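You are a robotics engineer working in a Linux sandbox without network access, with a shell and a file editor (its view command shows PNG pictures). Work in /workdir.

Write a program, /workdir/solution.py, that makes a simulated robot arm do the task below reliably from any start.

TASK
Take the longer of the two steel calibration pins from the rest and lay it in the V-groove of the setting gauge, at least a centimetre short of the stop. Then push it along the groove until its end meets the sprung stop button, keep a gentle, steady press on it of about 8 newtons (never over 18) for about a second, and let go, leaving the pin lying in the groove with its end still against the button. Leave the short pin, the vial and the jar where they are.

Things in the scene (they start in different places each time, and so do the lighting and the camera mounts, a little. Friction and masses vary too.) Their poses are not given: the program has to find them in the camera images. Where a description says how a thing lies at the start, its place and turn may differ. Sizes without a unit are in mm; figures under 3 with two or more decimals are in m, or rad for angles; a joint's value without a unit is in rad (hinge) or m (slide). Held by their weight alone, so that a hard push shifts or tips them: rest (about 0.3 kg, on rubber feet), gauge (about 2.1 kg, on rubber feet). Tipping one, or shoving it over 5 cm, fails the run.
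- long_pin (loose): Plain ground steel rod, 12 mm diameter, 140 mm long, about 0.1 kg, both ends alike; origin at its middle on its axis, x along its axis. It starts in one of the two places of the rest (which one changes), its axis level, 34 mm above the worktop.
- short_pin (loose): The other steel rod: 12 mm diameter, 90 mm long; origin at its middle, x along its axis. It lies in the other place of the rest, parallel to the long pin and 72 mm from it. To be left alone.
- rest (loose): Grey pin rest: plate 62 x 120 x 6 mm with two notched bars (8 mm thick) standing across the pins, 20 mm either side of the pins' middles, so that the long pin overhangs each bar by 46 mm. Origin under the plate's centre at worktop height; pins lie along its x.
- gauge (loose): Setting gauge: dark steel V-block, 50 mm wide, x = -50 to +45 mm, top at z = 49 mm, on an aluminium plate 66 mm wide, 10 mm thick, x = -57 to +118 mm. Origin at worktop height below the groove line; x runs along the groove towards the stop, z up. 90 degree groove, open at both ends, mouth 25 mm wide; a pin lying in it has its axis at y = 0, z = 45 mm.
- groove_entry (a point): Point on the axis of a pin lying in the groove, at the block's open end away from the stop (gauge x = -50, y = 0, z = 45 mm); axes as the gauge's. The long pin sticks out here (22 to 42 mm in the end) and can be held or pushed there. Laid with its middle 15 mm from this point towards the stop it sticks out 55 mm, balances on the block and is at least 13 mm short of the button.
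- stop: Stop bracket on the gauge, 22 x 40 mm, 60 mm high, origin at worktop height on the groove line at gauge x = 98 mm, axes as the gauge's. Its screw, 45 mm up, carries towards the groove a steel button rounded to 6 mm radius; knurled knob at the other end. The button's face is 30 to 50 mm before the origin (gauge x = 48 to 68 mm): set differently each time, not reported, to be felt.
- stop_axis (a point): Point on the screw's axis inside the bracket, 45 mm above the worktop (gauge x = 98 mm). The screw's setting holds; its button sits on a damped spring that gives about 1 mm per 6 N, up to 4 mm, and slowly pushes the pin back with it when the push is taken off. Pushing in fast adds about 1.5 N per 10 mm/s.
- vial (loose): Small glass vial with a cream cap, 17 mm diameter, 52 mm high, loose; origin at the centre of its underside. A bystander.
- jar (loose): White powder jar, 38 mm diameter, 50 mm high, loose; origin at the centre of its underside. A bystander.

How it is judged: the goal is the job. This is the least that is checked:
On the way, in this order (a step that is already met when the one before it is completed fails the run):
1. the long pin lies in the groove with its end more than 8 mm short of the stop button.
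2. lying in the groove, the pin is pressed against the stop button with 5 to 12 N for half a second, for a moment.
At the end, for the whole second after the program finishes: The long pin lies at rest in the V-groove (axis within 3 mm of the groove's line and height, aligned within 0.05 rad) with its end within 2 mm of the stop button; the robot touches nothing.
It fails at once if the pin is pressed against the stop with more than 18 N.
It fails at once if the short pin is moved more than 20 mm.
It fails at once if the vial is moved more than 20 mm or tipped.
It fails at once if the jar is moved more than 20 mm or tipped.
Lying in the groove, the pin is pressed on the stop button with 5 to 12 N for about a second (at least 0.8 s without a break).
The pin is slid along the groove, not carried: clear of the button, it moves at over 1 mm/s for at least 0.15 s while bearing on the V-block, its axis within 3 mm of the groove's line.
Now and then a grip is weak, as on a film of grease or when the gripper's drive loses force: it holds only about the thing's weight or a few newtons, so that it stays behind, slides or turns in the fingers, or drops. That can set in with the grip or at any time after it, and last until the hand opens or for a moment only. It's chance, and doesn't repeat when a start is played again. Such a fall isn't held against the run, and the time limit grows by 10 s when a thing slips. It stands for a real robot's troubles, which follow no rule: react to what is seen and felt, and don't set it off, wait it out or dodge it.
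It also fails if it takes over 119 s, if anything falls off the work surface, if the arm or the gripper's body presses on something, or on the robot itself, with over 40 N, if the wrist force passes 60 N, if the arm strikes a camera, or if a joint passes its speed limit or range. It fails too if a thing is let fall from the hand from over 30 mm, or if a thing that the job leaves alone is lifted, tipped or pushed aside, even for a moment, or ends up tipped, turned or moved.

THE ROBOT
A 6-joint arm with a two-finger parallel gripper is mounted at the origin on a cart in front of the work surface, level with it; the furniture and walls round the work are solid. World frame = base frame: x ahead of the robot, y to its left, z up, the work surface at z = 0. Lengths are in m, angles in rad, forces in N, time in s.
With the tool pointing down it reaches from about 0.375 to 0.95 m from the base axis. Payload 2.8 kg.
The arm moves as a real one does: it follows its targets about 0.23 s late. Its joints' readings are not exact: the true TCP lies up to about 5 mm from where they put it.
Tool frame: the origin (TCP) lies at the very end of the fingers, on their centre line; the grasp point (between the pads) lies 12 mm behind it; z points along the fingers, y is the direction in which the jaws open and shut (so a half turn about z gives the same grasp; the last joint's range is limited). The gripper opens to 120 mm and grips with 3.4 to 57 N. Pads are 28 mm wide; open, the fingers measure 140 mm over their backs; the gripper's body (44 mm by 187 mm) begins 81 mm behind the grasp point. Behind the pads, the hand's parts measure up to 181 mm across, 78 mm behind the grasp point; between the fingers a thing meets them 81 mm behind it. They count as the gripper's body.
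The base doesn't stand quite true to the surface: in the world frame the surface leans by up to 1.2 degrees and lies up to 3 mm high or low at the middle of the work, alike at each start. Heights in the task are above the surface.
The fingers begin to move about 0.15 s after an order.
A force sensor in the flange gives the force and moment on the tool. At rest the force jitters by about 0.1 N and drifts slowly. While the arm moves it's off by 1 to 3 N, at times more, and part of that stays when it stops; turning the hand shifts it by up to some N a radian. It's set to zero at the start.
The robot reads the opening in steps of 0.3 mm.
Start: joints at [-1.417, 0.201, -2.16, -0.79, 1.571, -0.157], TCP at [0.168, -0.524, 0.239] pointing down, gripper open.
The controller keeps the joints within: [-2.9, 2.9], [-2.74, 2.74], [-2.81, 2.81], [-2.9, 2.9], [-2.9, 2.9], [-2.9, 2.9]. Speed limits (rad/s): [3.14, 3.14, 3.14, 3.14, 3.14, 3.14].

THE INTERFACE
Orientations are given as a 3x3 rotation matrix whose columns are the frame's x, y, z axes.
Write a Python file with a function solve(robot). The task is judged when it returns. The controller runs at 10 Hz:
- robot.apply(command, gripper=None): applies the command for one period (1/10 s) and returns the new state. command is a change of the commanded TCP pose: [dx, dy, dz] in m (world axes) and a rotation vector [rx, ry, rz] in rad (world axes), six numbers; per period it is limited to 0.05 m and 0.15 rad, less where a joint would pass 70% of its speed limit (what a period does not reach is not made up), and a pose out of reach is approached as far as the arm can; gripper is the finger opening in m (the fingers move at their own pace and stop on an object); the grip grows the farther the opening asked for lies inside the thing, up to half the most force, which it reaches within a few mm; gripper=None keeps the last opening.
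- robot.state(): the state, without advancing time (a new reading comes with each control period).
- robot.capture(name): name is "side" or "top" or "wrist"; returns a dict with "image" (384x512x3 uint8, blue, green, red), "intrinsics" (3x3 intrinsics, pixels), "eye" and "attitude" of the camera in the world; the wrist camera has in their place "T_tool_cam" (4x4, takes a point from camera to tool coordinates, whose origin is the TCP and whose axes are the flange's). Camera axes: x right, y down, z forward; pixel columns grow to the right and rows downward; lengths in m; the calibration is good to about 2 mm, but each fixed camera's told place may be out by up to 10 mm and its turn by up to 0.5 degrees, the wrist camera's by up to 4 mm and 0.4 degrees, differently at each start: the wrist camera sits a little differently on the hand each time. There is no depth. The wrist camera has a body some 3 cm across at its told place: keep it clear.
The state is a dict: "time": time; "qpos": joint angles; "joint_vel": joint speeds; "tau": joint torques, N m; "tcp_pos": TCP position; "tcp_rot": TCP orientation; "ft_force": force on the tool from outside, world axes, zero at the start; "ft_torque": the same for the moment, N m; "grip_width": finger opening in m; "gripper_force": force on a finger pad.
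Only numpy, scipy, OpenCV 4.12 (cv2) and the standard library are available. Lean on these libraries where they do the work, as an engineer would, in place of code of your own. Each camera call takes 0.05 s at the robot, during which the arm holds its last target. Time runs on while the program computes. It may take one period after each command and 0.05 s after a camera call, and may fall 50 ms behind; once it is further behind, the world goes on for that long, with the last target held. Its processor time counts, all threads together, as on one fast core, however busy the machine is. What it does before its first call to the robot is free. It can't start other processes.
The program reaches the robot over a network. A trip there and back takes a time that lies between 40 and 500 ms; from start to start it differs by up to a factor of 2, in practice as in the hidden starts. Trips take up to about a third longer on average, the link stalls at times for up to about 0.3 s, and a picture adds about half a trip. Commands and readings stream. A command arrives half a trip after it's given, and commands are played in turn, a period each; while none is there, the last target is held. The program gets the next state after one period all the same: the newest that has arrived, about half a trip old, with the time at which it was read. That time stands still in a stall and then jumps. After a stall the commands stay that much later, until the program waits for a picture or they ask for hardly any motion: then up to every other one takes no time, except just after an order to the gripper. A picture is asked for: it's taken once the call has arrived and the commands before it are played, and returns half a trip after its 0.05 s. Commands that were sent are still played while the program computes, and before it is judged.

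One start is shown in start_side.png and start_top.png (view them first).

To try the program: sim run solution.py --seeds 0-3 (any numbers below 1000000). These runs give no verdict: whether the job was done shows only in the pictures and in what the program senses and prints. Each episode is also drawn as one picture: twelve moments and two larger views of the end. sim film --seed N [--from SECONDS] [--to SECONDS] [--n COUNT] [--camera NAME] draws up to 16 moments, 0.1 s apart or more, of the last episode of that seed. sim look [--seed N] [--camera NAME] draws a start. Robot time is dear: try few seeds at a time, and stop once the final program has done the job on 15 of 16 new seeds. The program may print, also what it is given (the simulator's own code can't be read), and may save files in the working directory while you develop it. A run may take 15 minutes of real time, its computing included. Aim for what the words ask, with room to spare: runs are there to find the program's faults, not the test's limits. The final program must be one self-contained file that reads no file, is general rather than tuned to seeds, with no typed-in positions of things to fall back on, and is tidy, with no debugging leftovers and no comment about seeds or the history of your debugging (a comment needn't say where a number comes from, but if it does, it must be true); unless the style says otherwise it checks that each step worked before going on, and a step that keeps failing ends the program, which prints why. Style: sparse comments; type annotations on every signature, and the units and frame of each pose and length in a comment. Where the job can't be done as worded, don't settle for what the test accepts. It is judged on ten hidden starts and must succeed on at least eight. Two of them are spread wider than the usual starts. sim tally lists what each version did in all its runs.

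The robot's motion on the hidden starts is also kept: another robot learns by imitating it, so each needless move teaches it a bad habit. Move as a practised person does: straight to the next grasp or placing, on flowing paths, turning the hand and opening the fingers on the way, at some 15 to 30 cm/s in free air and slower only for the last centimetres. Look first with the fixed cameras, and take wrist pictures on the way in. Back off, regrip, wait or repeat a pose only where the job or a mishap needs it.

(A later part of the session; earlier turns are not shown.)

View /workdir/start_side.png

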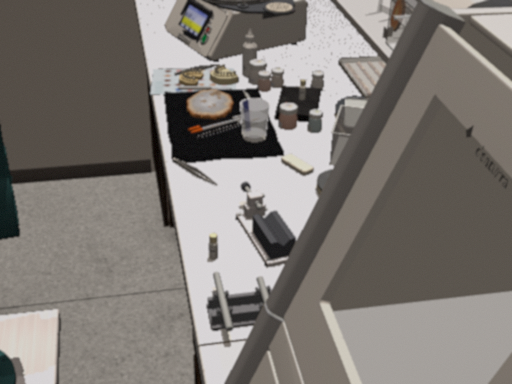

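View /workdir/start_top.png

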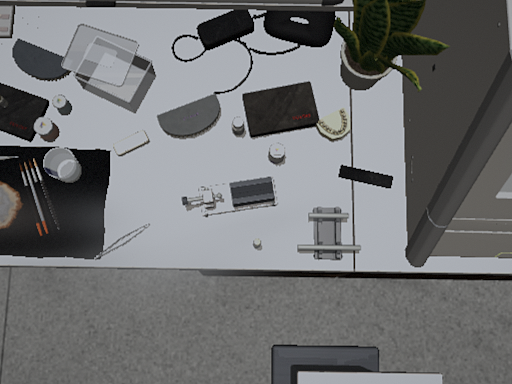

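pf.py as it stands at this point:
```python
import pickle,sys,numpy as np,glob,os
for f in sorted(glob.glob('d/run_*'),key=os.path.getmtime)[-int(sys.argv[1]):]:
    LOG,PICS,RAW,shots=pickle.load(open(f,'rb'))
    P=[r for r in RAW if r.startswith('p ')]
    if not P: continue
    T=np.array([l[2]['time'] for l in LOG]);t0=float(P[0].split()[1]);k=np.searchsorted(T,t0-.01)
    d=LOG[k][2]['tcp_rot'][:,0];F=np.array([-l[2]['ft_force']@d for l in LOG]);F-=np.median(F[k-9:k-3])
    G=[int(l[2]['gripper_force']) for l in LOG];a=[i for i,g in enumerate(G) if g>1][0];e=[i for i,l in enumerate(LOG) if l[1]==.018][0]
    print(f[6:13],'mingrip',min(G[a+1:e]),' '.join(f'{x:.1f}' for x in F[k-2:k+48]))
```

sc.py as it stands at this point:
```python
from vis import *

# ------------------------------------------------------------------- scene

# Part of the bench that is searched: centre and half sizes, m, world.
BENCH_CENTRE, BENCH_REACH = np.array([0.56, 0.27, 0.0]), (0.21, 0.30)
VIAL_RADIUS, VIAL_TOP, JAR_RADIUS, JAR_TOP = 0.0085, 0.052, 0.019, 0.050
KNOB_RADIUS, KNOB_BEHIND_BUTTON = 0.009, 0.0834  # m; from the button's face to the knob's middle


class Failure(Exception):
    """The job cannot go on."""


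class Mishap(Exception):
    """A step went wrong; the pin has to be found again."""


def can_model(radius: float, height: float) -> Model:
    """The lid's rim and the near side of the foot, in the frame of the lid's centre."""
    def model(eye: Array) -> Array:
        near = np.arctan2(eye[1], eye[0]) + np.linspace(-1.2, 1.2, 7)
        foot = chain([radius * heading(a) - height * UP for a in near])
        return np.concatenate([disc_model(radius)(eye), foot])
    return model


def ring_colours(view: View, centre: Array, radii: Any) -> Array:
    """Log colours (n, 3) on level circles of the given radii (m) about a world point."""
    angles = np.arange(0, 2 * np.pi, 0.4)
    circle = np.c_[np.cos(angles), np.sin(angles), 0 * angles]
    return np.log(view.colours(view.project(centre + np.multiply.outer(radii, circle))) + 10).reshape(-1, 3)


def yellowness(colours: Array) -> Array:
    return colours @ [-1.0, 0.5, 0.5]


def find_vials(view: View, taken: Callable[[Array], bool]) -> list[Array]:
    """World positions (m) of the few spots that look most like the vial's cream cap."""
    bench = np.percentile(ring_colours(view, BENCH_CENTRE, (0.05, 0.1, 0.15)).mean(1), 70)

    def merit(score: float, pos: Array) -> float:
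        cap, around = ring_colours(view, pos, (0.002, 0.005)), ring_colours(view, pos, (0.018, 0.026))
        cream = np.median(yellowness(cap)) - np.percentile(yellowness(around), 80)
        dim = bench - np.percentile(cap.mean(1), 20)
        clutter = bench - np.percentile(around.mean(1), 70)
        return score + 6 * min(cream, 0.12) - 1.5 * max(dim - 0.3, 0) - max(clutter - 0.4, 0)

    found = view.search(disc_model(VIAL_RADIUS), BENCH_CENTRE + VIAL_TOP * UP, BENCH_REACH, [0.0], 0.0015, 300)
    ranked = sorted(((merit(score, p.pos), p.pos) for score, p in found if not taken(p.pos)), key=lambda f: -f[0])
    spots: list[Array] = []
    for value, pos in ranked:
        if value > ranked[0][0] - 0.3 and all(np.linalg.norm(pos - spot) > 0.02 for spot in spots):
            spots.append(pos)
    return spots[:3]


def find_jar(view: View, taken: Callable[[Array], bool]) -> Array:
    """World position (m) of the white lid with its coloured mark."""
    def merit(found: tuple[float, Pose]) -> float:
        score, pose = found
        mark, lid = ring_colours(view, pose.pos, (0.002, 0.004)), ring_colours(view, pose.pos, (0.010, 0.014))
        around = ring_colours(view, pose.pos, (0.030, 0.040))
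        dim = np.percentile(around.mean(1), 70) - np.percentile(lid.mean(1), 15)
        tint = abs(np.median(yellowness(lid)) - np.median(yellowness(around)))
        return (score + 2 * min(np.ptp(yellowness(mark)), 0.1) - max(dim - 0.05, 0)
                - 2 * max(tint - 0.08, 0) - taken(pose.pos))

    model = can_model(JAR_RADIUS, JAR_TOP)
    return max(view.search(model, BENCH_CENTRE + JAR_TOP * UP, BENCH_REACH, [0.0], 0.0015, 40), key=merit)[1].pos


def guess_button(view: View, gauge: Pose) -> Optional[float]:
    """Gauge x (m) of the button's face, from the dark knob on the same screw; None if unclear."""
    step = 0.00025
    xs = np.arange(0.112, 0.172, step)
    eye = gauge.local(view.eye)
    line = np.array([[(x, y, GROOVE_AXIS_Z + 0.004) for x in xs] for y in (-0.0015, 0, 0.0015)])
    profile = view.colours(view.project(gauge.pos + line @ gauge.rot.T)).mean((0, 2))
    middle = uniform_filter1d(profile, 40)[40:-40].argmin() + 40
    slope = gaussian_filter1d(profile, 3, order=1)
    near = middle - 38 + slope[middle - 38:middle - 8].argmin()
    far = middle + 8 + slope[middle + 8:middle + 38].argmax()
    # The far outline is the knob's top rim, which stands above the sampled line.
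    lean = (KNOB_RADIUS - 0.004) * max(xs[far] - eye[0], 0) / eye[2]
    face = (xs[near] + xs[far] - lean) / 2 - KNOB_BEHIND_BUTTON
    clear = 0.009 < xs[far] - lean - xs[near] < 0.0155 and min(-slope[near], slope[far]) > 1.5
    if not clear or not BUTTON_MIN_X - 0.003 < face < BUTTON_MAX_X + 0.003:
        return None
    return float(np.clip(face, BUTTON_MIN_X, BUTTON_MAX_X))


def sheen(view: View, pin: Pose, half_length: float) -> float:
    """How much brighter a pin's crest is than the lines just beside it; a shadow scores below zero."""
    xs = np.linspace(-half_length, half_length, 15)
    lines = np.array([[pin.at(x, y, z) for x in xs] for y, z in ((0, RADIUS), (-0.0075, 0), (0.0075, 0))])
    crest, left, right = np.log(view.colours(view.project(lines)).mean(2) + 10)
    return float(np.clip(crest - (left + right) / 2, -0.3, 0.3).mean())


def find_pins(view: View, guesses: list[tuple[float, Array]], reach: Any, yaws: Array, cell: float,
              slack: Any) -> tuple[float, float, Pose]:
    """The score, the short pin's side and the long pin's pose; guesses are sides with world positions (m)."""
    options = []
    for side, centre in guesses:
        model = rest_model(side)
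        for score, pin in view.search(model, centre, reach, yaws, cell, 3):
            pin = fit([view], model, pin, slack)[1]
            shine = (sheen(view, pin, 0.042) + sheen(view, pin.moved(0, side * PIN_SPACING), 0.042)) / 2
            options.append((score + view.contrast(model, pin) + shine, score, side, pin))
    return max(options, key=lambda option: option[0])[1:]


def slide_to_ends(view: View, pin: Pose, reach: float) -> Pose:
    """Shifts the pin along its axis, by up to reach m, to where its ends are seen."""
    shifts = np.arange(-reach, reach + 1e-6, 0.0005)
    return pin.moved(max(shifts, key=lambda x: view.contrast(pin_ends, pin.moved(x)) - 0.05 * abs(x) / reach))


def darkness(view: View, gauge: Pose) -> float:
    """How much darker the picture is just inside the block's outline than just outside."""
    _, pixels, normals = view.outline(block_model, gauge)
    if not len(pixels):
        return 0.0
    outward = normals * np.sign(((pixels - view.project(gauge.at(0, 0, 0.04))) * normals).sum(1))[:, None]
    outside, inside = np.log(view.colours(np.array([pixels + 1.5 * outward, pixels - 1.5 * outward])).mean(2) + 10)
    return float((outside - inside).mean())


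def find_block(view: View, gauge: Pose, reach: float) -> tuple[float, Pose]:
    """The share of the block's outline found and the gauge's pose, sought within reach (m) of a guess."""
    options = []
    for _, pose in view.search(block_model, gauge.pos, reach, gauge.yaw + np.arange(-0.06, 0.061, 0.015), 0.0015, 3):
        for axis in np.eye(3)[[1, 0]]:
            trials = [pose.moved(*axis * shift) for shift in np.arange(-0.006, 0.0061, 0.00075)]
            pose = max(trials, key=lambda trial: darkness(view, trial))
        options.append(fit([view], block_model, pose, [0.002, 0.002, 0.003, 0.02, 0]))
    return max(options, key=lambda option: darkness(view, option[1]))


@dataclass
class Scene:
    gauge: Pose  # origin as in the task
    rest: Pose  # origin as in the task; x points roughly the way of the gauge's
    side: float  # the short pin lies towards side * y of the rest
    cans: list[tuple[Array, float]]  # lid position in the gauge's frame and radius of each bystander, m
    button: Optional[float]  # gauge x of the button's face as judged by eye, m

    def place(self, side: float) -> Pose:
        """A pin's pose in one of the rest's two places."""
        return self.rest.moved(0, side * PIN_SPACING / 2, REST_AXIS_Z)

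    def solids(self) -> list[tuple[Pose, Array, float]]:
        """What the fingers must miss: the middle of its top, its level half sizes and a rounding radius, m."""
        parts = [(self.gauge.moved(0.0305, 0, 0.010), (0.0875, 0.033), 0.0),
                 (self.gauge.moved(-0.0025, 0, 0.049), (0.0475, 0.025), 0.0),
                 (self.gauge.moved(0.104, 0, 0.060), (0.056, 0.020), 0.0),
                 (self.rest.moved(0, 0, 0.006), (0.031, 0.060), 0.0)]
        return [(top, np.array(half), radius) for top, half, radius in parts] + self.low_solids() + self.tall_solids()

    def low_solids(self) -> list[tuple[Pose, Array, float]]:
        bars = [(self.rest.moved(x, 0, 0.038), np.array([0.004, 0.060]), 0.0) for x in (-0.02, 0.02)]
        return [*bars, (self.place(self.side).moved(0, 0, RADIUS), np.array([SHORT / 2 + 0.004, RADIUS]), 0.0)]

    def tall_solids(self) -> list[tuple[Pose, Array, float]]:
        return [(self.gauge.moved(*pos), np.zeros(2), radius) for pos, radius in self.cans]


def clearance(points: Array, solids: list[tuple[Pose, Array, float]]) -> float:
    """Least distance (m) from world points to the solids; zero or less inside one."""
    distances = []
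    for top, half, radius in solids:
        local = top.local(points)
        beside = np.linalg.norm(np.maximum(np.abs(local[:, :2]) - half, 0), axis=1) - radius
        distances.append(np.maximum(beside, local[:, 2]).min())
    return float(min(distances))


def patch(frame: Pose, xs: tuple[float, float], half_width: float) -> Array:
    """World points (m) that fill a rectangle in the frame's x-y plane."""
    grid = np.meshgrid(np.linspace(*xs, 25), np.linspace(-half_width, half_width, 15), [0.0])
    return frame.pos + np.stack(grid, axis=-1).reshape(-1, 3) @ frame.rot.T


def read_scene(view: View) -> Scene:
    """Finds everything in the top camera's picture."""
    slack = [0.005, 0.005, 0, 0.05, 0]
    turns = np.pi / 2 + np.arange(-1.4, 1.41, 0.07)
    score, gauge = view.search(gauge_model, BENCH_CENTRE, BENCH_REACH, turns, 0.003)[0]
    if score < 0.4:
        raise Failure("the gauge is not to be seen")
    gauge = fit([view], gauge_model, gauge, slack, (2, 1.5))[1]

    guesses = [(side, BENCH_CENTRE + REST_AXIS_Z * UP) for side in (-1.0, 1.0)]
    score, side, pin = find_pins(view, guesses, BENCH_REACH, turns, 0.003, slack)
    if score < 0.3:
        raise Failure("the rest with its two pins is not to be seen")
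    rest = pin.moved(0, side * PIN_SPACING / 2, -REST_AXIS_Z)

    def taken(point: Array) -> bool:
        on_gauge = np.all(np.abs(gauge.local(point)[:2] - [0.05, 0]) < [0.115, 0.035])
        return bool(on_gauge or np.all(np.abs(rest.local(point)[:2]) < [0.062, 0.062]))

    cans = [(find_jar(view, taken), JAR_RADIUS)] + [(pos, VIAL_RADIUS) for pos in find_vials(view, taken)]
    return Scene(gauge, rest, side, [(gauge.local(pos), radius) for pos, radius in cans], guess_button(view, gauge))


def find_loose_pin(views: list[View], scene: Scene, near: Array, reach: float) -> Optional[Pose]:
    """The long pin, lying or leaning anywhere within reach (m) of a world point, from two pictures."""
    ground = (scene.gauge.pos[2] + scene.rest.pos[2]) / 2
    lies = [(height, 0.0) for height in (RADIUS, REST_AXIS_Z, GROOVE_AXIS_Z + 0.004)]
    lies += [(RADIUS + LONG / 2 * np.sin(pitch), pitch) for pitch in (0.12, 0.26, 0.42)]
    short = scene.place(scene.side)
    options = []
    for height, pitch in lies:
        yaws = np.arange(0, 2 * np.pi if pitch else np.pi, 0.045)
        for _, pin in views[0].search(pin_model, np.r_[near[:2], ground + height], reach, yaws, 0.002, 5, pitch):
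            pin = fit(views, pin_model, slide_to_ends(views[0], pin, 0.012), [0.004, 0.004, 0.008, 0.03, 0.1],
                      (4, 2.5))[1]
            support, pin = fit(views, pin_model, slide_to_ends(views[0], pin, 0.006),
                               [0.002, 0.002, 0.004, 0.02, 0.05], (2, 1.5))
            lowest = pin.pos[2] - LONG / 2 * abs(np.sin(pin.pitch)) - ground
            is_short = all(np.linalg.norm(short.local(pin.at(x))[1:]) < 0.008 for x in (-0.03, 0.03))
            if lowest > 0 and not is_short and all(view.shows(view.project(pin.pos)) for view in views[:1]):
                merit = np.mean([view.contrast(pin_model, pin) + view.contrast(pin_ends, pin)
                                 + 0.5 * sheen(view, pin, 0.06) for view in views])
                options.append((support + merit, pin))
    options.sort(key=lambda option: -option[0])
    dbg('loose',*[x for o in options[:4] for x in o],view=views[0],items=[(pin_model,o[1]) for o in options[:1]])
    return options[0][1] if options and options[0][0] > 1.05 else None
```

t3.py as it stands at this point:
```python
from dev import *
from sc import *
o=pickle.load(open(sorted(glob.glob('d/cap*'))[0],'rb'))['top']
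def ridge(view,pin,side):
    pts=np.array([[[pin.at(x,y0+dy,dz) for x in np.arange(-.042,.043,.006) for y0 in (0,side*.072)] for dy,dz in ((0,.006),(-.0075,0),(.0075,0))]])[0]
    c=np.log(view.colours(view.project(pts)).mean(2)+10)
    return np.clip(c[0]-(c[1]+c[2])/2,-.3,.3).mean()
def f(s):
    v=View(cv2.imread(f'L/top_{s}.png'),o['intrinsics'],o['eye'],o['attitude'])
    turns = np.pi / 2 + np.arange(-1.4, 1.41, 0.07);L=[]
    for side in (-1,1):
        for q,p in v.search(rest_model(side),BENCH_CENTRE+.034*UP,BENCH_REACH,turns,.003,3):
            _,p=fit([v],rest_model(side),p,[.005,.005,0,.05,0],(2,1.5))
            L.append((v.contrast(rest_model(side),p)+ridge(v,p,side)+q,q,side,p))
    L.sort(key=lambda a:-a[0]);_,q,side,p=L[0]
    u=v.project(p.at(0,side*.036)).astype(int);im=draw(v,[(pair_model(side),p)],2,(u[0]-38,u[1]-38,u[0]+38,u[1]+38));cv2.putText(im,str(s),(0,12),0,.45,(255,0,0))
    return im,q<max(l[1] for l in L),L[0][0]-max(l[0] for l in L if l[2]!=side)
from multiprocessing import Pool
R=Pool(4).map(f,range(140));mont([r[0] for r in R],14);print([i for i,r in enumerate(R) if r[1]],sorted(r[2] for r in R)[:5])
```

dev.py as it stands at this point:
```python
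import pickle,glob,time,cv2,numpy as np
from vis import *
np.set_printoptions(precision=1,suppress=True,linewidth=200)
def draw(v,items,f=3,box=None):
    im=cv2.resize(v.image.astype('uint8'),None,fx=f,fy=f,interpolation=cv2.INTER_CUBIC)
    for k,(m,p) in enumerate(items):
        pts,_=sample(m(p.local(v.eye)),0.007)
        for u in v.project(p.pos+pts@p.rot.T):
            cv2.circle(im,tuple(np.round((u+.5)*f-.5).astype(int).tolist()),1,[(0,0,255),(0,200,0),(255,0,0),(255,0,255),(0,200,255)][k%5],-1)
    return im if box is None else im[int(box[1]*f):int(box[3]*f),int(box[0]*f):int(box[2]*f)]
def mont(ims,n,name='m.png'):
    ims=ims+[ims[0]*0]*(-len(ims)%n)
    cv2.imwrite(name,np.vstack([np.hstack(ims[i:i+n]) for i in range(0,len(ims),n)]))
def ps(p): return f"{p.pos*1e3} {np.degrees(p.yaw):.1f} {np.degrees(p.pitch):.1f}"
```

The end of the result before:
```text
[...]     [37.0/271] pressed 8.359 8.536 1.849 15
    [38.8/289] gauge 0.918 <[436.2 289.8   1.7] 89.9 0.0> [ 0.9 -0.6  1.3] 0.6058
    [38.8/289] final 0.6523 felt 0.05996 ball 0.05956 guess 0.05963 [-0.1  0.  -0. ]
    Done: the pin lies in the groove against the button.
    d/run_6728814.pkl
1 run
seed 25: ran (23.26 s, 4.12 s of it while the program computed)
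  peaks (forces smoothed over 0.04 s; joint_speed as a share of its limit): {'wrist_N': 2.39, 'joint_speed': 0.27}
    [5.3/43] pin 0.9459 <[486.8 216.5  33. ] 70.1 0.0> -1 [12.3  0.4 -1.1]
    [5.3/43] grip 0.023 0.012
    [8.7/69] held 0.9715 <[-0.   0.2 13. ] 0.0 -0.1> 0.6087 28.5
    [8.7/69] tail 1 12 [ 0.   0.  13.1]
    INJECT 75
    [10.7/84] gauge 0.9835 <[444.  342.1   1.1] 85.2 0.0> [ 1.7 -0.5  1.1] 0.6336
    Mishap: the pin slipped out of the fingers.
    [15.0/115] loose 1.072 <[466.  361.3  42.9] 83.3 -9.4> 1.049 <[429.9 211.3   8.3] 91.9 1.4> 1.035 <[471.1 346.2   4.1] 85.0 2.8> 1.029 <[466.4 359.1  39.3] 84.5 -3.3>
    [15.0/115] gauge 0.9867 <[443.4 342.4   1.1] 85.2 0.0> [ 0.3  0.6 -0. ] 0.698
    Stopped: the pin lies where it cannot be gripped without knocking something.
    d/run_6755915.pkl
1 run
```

```bash
cd /workdir; sim film --seed 25 --from 9.5 --to 12.5 --n 8 --camera top;  python - <<'E'
import pickle,cv2,numpy as np
from dev import mont
ims=[]
for f,ks in (('6755915',(2,3,4,5)),('6728814',(3,4,5,6)),('6685270',(2,3,4,5))):
    sh=pickle.load(open(f'd/run_{f}.pkl','rb'))[3]
    ims+=[sh[k][1]['image'] for k in ks]
mont(ims,4)
E
python pf.py 3
```

View /workdir/m.png

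View /workdir/m2.png

```text
picture: /workdir/pics/part_1_25.png
6685270 mingrip 1 1.3 2.1 3.0 3.3 4.4 4.5 4.9 5.5 6.3 6.8 7.7 7.9 8.0 8.2 8.5 8.1 8.1 8.4 8.2 8.2 8.3 8.2 8.1 8.1 8.3 7.6 3.9 1.0 0.4 -1.1 -0.3 -1.0 -1.5 -1.5 -0.9
6728814 mingrip 1 1.2 2.1 2.6 2.9 4.4 5.3 5.9 6.1 7.1 7.8 8.0 8.0 7.9 8.2 8.2 8.2 8.1 8.3 8.3 8.1 8.1 8.1 8.2 7.9 6.9 4.2 2.5 0.4 -0.2 -0.1 -0.2 -0.1 -0.7 -0.4 -0.4
```

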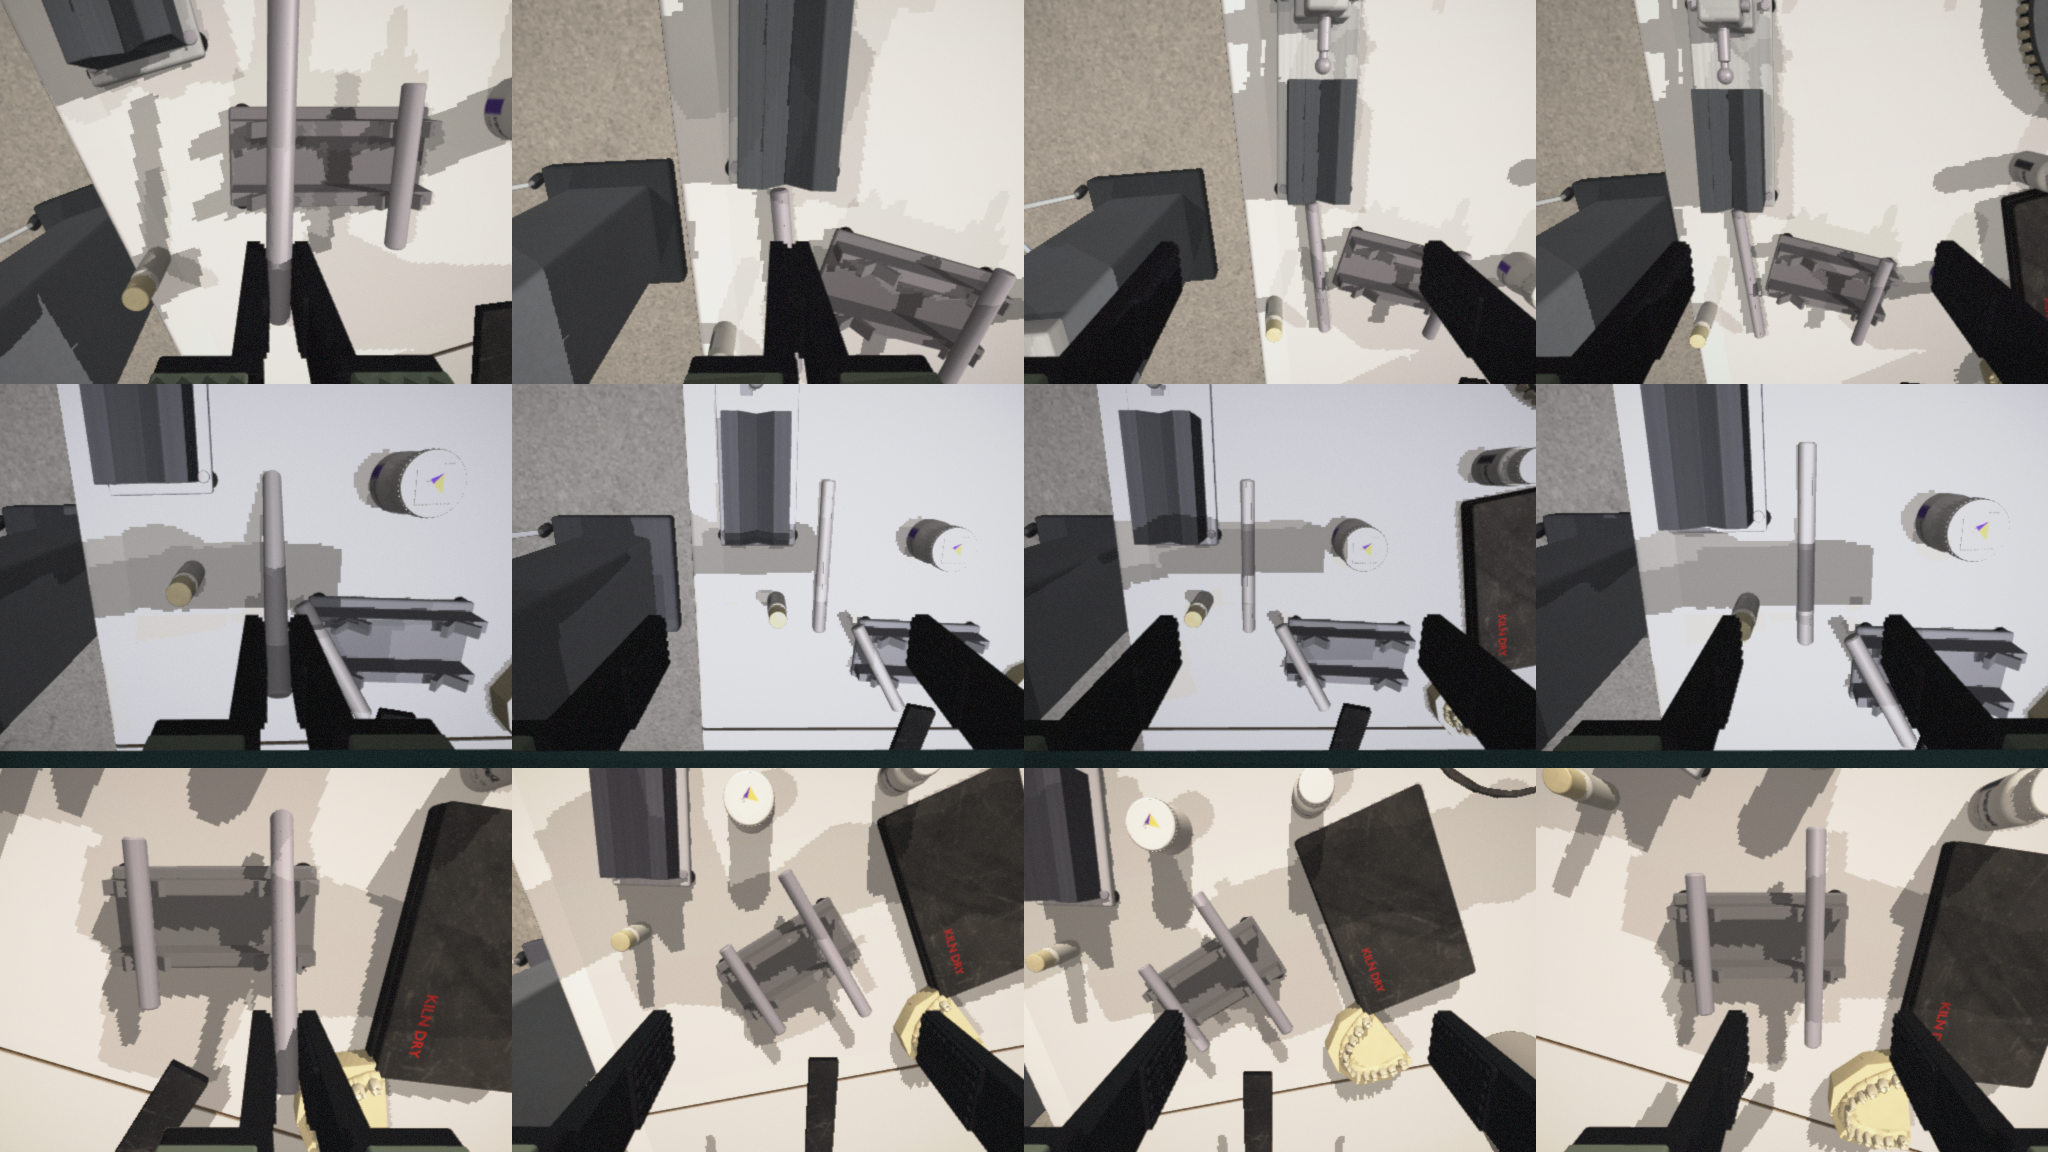

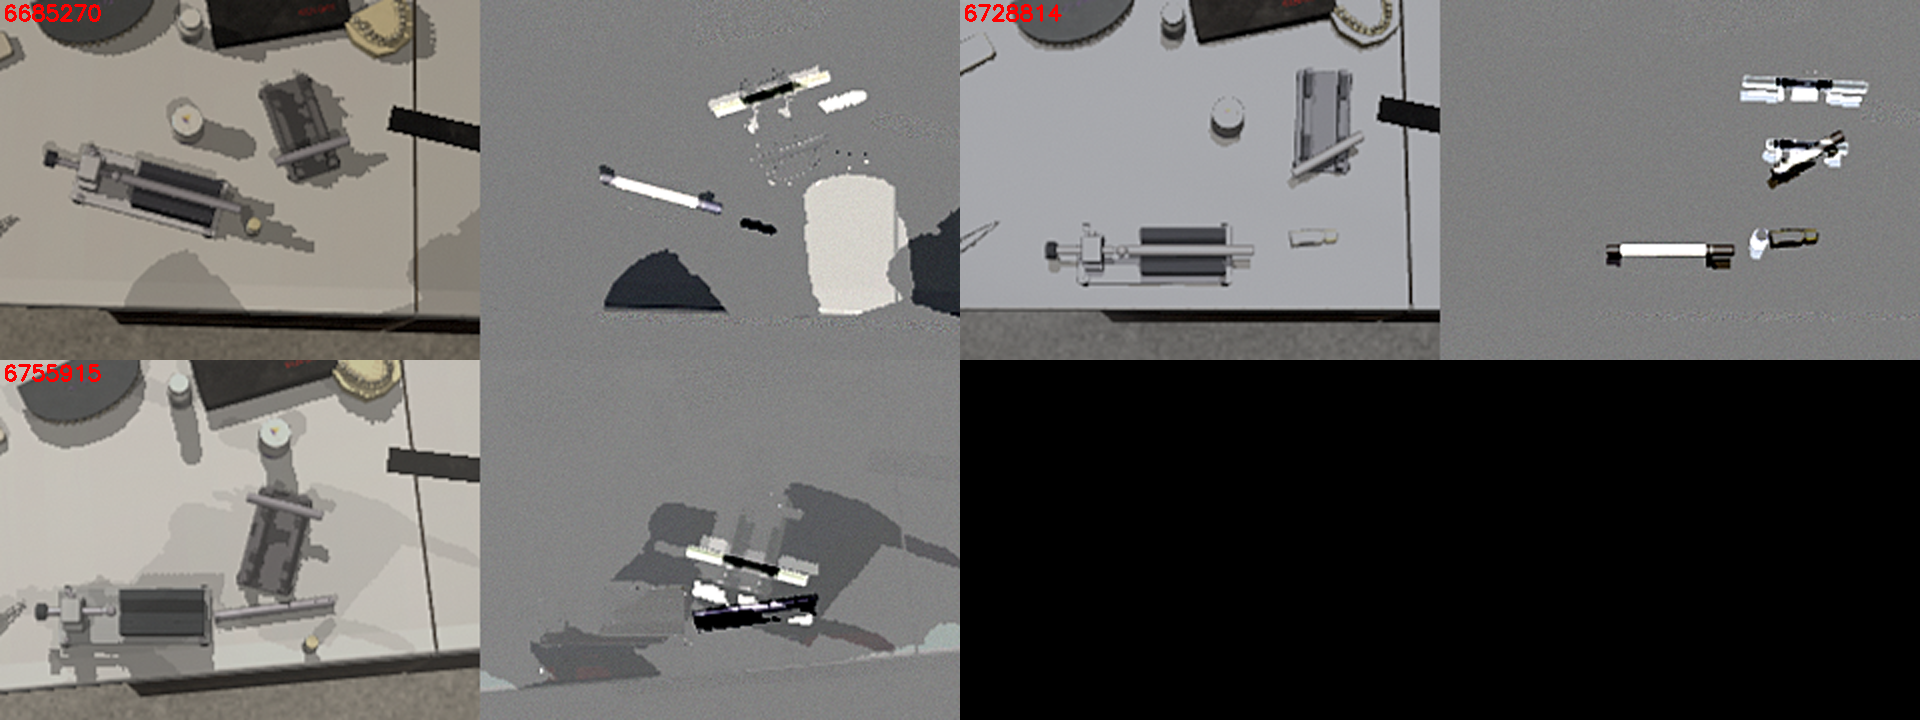

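```bash
cd /workdir; python - <<'E'
s=open('sc.py').read()
a=s.index('    def merit(score: float, pos');b=s.index('    ranked =')
s=s[:a]+'''    def merit(score: float, pos: Array) -> float:
        cap, around = ring_colours(view, pos, (0.002, 0.005)), ring_colours(view, pos, (0.020, 0.028))
        cream = np.median(yellowness(cap)) - np.median(yellowness(around))
        dim = bench - np.percentile(cap.mean(1), 20)
        clutter = bench - np.percentile(around.mean(1), 60)
        body = np.median(cap.mean(1)) - np.percentile(ring_colours(view, pos, (0.0095,)).mean(1), 15)
        return (score + 5 * min(cream, 0.1) + min(body, 0.35) - 1.5 * max(dim - 0.3, 0) - max(clutter - 0.4, 0)
                - 2 * max(np.ptp(np.percentile(cap.mean(1), (10, 90))) - 0.12, 0))

    model = can_model(VIAL_RADIUS, VIAL_TOP)
    found = view.search(model, BENCH_CENTRE + VIAL_TOP * UP, BENCH_REACH, [0.0], 0.0015, 400)
'''+s[b:]
s=s.replace("    return spots[:3]","    view.dv=[(round(float(v),2),p) for v,p in ranked if any(p is q for q in spots)]\n    return spots[:3]")
open('sc.py','w').write(s)
E
cat > t3.py <<'E'
from dev import *
from sc import *
import sys
o=pickle.load(open(sorted(glob.glob('d/cap*'))[0],'rb'))['top']
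def f(s):
    v=View(cv2.imread(f'L/top_{s}.png'),o['intrinsics'],o['eye'],o['attitude'])
    sc=read_scene(v);V=sc.gauge.at(*sc.cans[1][0])
    u=v.project(V).astype(int);im=draw(v,[(disc_model(.0085),Pose(V,0))],3,(u[0]-16,u[1]-16,u[0]+16,u[1]+16));cv2.putText(im,f'{s} {len(v.dv)}',(0,12),0,.45,(255,0,0))
    return im,[a for a,b in v.dv]
from multiprocessing import Pool
R=Pool(4).map(f,range(140));mont([r[0] for r in R],14);print([(i,r[1]) for i,r in enumerate(R) if len(r[1])>1])
E
sed -i 's/sample(m(p.local(v.eye)),0.007)/sample(m(p.local(v.eye)),0.005)/' dev.py; OMP_NUM_THREADS=1 python t3.py
```

View /workdir/m.png

```text
[(0, [1.37, 1.11]), (6, [0.9, 0.89, 0.68, 0.64]), (15, [0.99, 0.78, 0.77]), (20, [1.19, 0.98, 0.92]), (24, [0.88, 0.8, 0.73, 0.62, 0.61, 0.59]), (32, [0.95, 0.78, 0.68, 0.65]), (39, [1.16, 0.89, 0.88, 0.88]), (42, [1.18, 0.91]), (43, [1.14, 0.94]), (44, [1.39, 1.24]), (45, [1.19, 0.91, 0.91]), (46, [1.21, 0.92]), (48, [1.43, 1.15]), (49, [1.07, 1.04, 1.01, 0.92, 0.79]), (51, [1.16, 0.87]), (63, [1.35, 1.21]), (64, [0.88, 0.86, 0.7, 0.6, 0.6]), (66, [1.36, 1.07]), (69, [1.23, 1.01]), (76, [1.19, 1.06, 0.89]), (77, [1.12, 0.98, 0.9]), (78, [0.96, 0.87, 0.81, 0.75, 0.71]), (79, [1.13, 0.86]), (82, [0.84, 0.78, 0.7, 0.66, 0.61, 0.58, 0.56, 0.55]), (87, [1.27, 1.01, 0.98]), (89, [1.16, 0.91, 0.88]), (94, [1.09, 0.97, 0.89, 0.81]), (95, [0.89, 0.82, 0.76, 0.6, 0.6, 0.59]), (96, [1.35, 1.14]), (97, [1.15, 0.98, 0.92]), (98, [1.23, 0.94]), (102, [1.15, 1.02, 0.99, 0.87]), (106, [1.05, 0.97, 0.94, 0.88, 0.83, 0.78]), (108, [1.34, 1.15]), (110, [1.27, 1.07]), (111, [1.01, 0.92, 0.92, 0.84, 0.77, 0.72]), (114, [1.0, 0.87, 0.8, 0.73]), (117, [1.29, 1.15, 1.06, 0.99]), (118, [1.39, 1.11]), (125, [1.35, 1.1]), (128, [1.29, 1.01]), (131, [1.38, 1.24]), (134, [1.05, 0.98, 0.97]), (136, [1.11, 0.86]), (138, [0.96, 0.92, 0.92, 0.75, 0.74, 0.72]), (139, [1.16, 1.08])]
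```

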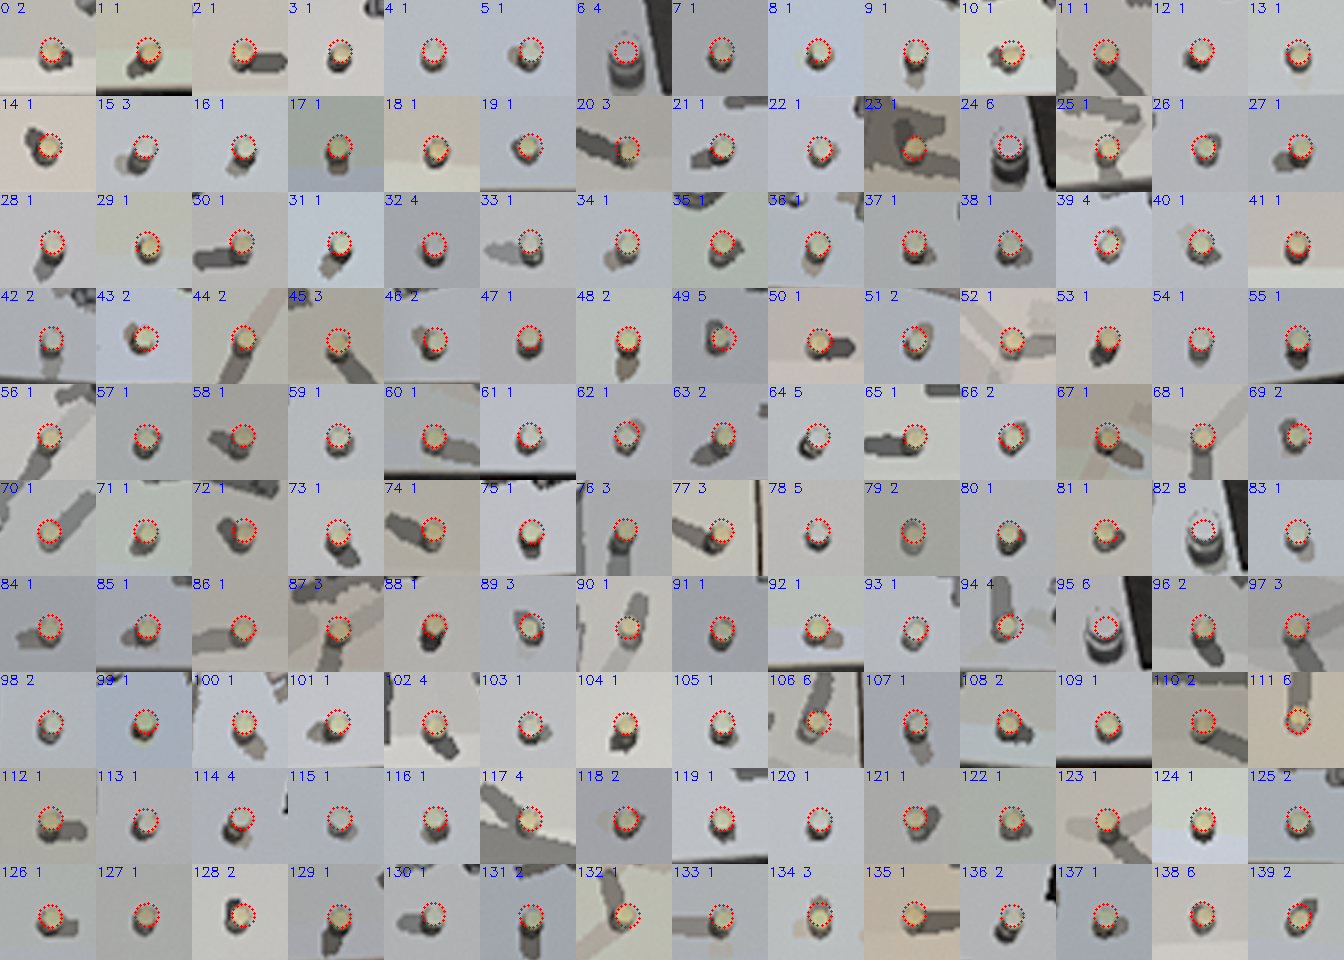

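```bash
cd /workdir; python - <<'E'
s=open('sc.py').read()
s=s.replace("    view.dv=[(round(float(v),2),p) for v,p in ranked if any(p is q for q in spots)]\n    return spots[:3]","    return [fit([view], model, Pose(spot, 0.0), [0.0015, 0.0015, 0, 0, 0], (1.5, 1))[1].pos for spot in spots[:3]]").replace('ranked[0][0] - 0.3','ranked[0][0] - 0.17')
a=s.index('def find_loose_pin')
s=s[:a]+'''def find_loose_pin(views: list[View], scene: Scene, near: Array, reach: float) -> Optional[Pose]:
    """The long pin, lying or leaning anywhere within reach (m) of a world point, from two pictures."""
    ground = (scene.gauge.pos[2] + scene.rest.pos[2]) / 2
    lies = [(height, 0.0) for height in (RADIUS, REST_AXIS_Z, GROOVE_AXIS_Z + 0.004)]
    lies += [(RADIUS + LONG / 2 * np.sin(pitch), pitch) for pitch in (0.12, 0.26, 0.42)]
    short = scene.place(scene.side)

    def possible(pin: Pose) -> bool:
        axis = np.array([pin.at(x) for x in np.linspace(-LONG / 2, LONG / 2, 15)])
        x, y, z = scene.gauge.local(axis).T
        in_block = (x > ENTRY_X) & (x < BLOCK_END_X) & (abs(y) < 0.028) & (z < np.minimum(0.040 + abs(y), 0.051))
        on_short = np.linalg.norm(short.local(axis)[:, 1:], axis=1) < 0.008
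        return axis[:, 2].min() > ground + 0.001 and in_block.sum() < 2 and on_short.sum() < 8

    def merit(pin: Pose) -> float:
        return float(np.mean([view.contrast(pin_model, pin) + view.contrast(pin_ends, pin) + roundness(view, pin)
                              for view in views]))

    guesses = []
    for number, (height, pitch) in enumerate(lies):
        view = views[number % 2]
        yaws = np.arange(0, 2 * np.pi if pitch else np.pi, 0.04)
        for _, pin in view.search(pin_model, np.r_[near[:2], ground + height], reach, yaws, 0.002, 10, pitch):
            if possible(pin) and view.shows(view.project(pin.pos)):
                guesses.append((view, pin))
    options = []
    for view, pin in guesses:
        pin = fit([view], pin_model, slide_to_ends(view, pin, 0.012), [0.002, 0.002, 0, 0.02, 0], (2.5,))[1]
        sight = (pin.pos - view.eye) / (pin.pos - view.eye)[2]
        trials = [Pose(pin.pos + rise * sight, pin.yaw, pin.pitch) for rise in np.arange(-0.012, 0.0121, 0.003)]
        pin = max(trials, key=lambda trial: sum(other.contrast(pin_model, trial) for other in views))
        support, pin = fit(views, pin_model, pin, [0.003, 0.003, 0.004, 0.02, 0.08], (2.5, 1.5))
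        if possible(pin):
            options.append((support + merit(pin), pin))
    options.sort(key=lambda option: -option[0])
    dbg('loose',*[x for o in options[:1]+[o for o in options if np.linalg.norm(o[1].pos-options[0][1].pos)>.015][:2] for x in o],view=views[0],items=[(pin_model,o[1]) for o in options[:1]])
    return options[0][1] if options and options[0][0] > 0.95 else None
'''
s=s.replace('''def find_pins(''','''def roundness(view: View, pin: Pose) -> float:
    """Scores the shading of a rod: brighter along its middle than just inside either side."""
    points, pixels, normals = view.outline(lambda eye: pin_model(eye)[:2], pin)
    if not len(points):
        return 0.0
    middles = view.project(pin.pos + (points * [1, 0, 0]) @ pin.rot.T)
    lines = np.array([middles, middles + 0.85 * (pixels - middles)])
    middle, side = np.log(view.colours(lines).mean(2) + 10)
    return float(2 * np.clip(middle - side, -0.15, 0.15).mean())


def find_pins(''')
open('sc.py','w').write(s)
s=open('job.py').read()
s=s.replace('''            via = [arm.target.pos + (0.015 + 1.5 * hang) * UP, hover.pos + 0.03 * UP]
''','''            # Leaving along the pin's own line keeps its long end from passing over the short pin.
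            ahead = min(0.5 * np.linalg.norm(hover.pos - arm.target.pos), arm.target.local(hover.pos)[0])
            via = [arm.target.at(max(ahead, 0.0), 0, 0.015 + 1.5 * hang), hover.pos + 0.03 * UP]
''')
open('job.py','w').write(s)
E
cat > t3.py <<'E'
from dev import *
from sc import *
o=pickle.load(open(sorted(glob.glob('d/cap*'))[0],'rb'))['top'];ims=[]
for s in (6,24,82,95,49,94,43,106):
    v=View(cv2.imread(f'L/top_{s}.png'),o['intrinsics'],o['eye'],o['attitude'])
    sc=read_scene(v);ims.append(draw(v,[(disc_model(r),sc.gauge.moved(*p)) for p,r in sc.cans],2.4,(160,100,360,285)))
mont(ims,4)
E
cat > t4.py <<'E'
from dev import *
import sc,re,sys
from sc import *
def dbg(*a,**k): print('    ',*[ps(x) if isinstance(x,Pose) else (round(x,2) if isinstance(x,float) else x) for x in a])
sc.dbg=dbg
ims=[]
for f in sorted(glob.glob('d/run_*')):
    LOG,PICS,RAW,shots=pickle.load(open(f,'rb'))
    L=[j for j,p in enumerate(PICS) if p[0]=='loose']
    if not L: continue
    c=shots[0][1];scene=read_scene(View(c['image'],c['intrinsics'],c['eye'],c['attitude']))
    scene.rest=Pose(*PICS[0][4][0]).moved(0,scene.side*.036,-.034)
    j=L[0];k=[i for i in range(j,len(PICS)) if PICS[i][0]=='gauge']
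    if not k: continue
    scene.gauge=Pose(*PICS[k[0]][4][0]);V=[]
    for q in (j,k[0]):
        n,im,pts,(K,e,R,cov),P=PICS[q];v=View(im,K,e,R);v.covered=cov;V.append(v)
    near=(V[0].eye+V[1].eye)/2-.08*heading(scene.gauge.yaw)
    print(f,[r[:60] for r in RAW if r.startswith('loose')][0]);t=time.time();p=find_loose_pin(V,scene,near,.15);print('     t',round(time.time()-t,1))
    ims.append(draw(V[0],[(pin_model,p)] if p else [],1))
mont(ims,4,'m2.png')
E
python t3.py; python t4.py
```

View /workdir/m.png

```text
d/run_6206751.pkl loose 1.943 <[530.9 344.3  44.4] 81.3 0.3> 1.942 <[530.9 344
     loose 2.07 [530.9 344.1  44.4] 81.3 0.4 1.68 [528.3 327.6  44.4] 81.3 0.3 1.43 [536.7 382.4  44.6] 81.4 -0.2
     t 2.8
d/run_6210342.pkl loose 1.606 <[481.7 291.9  45.2] 73.2 -0.8> 1.602 <[481.7 29
     loose 1.75 [481.7 291.9  45.2] 73.2 -0.9 1.34 [370.3 240.4   2.7] 89.5 0.6 1.23 [370.2 263.3   2.2] 89.8 -0.6
     t 3.3
d/run_6230000.pkl loose 1.731 <[542.1 349.7  44. ] 77.6 0.1> 1.728 <[542.1 349
     loose 1.89 [542.1 349.8  44. ] 77.6 0.0 1.47 [538.6 333.7  43.8] 77.6 0.0 1.46 [548.7 379.6  43.9] 77.6 1.0
     t 2.9
d/run_6243941.pkl loose 1.982 <[426.3 277.2  47.7] 78.3 0.1> 1.979 <[426.3 277
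     loose 2.18 [426.3 277.3  47.7] 78.3 0.2 1.41 [429.9 294.7  47.8] 78.4 -0.3 0.45 [292.8 170.9  35.6] 56.0 -0.3
     t 2.9
d/run_6685270.pkl loose 1.624 <[624.9 178.6  33. ] 109.5 0.1> 0.9102 <[693.2 1
     loose 1.83 [624.9 178.6  33. ] 109.5 0.1 1.03 [691.9 198.6  45.1] 102.3 4.6 0.94 [690.9 196.7  49.4] 100.9 0.1
     t 4.8
d/run_6728814.pkl loose 1.77 <[495.1 218.2   6.2] 89.1 -0.7> 1.769 <[495.1 218
     loose 1.81 [495.7 218.5  12.1] 89.0 2.8 1.1 [495.  190.5   8.9] 88.7 5.5 1.1 [399.9 289.3  39.3] 90.3 -0.9
     t 4.9
d/run_6755915.pkl loose 1.072 <[466.  361.3  42.9] 83.3 -9.4> 1.049 <[429.9 21
     loose 1.12 [429.7 219.5   8.9] 91.8 1.7 1.07 [437.1 221.8  43.4] 92.0 0.9 1.07 [437.1 221.8  43.4] 92.0 0.9
     t 3.5
```

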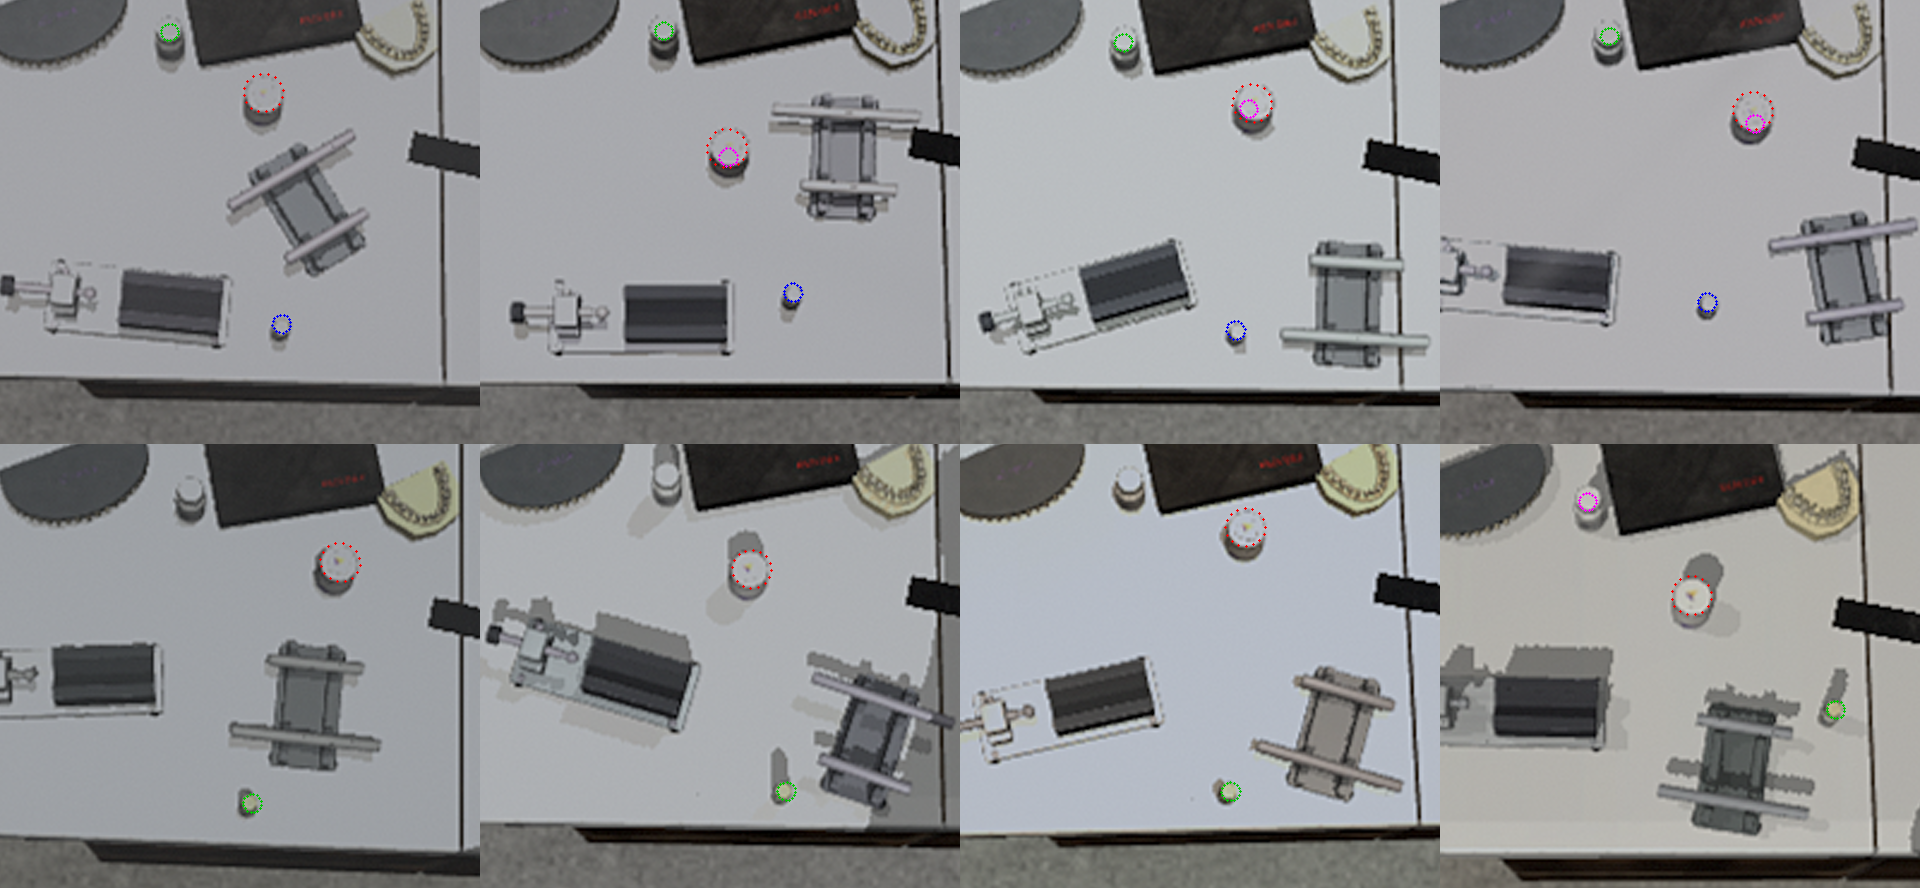

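```bash
cd /workdir; cat >> t4.py <<'E'
if p: mont([draw(v,[(pin_model,p)],5,(180,170,330,360)) for v in V[1:]]+[draw(V[0],[(pin_model,p)],5,(220,170,370,360))],2)
for v in V: print(v.contrast(pin_model,p),v.contrast(pin_ends,p),roundness(v,p))
E
python t4.py | tail -2
```

View /workdir/m.png

```text
0.36394819617271423 0.04045509546995163 0.1059834435582161
0.3754269480705261 0.019252419471740723 0.032239608466625214
```

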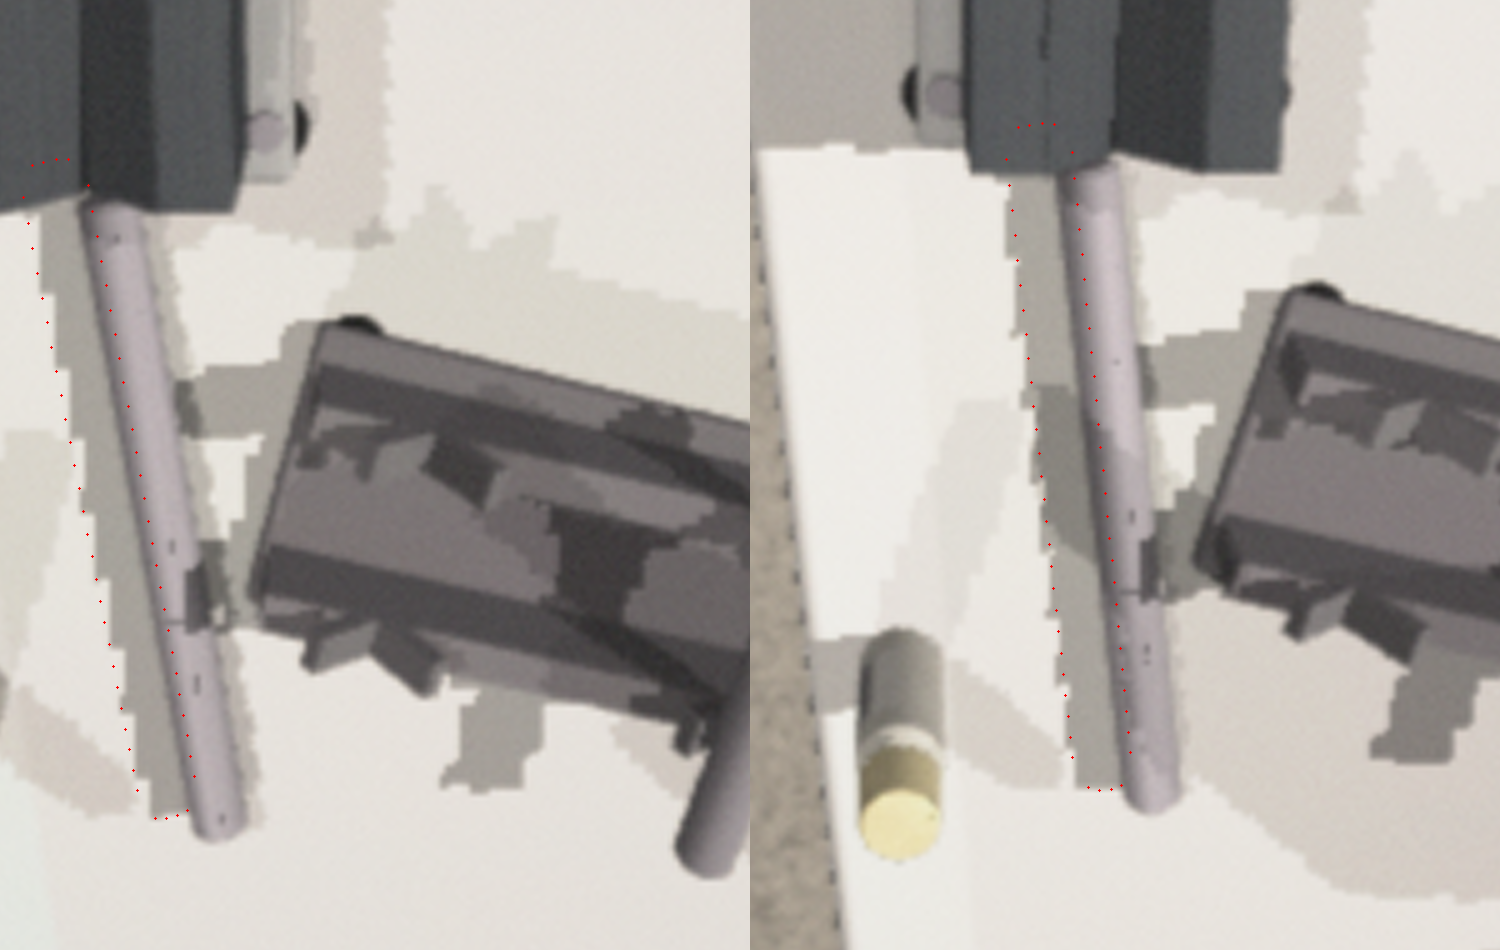

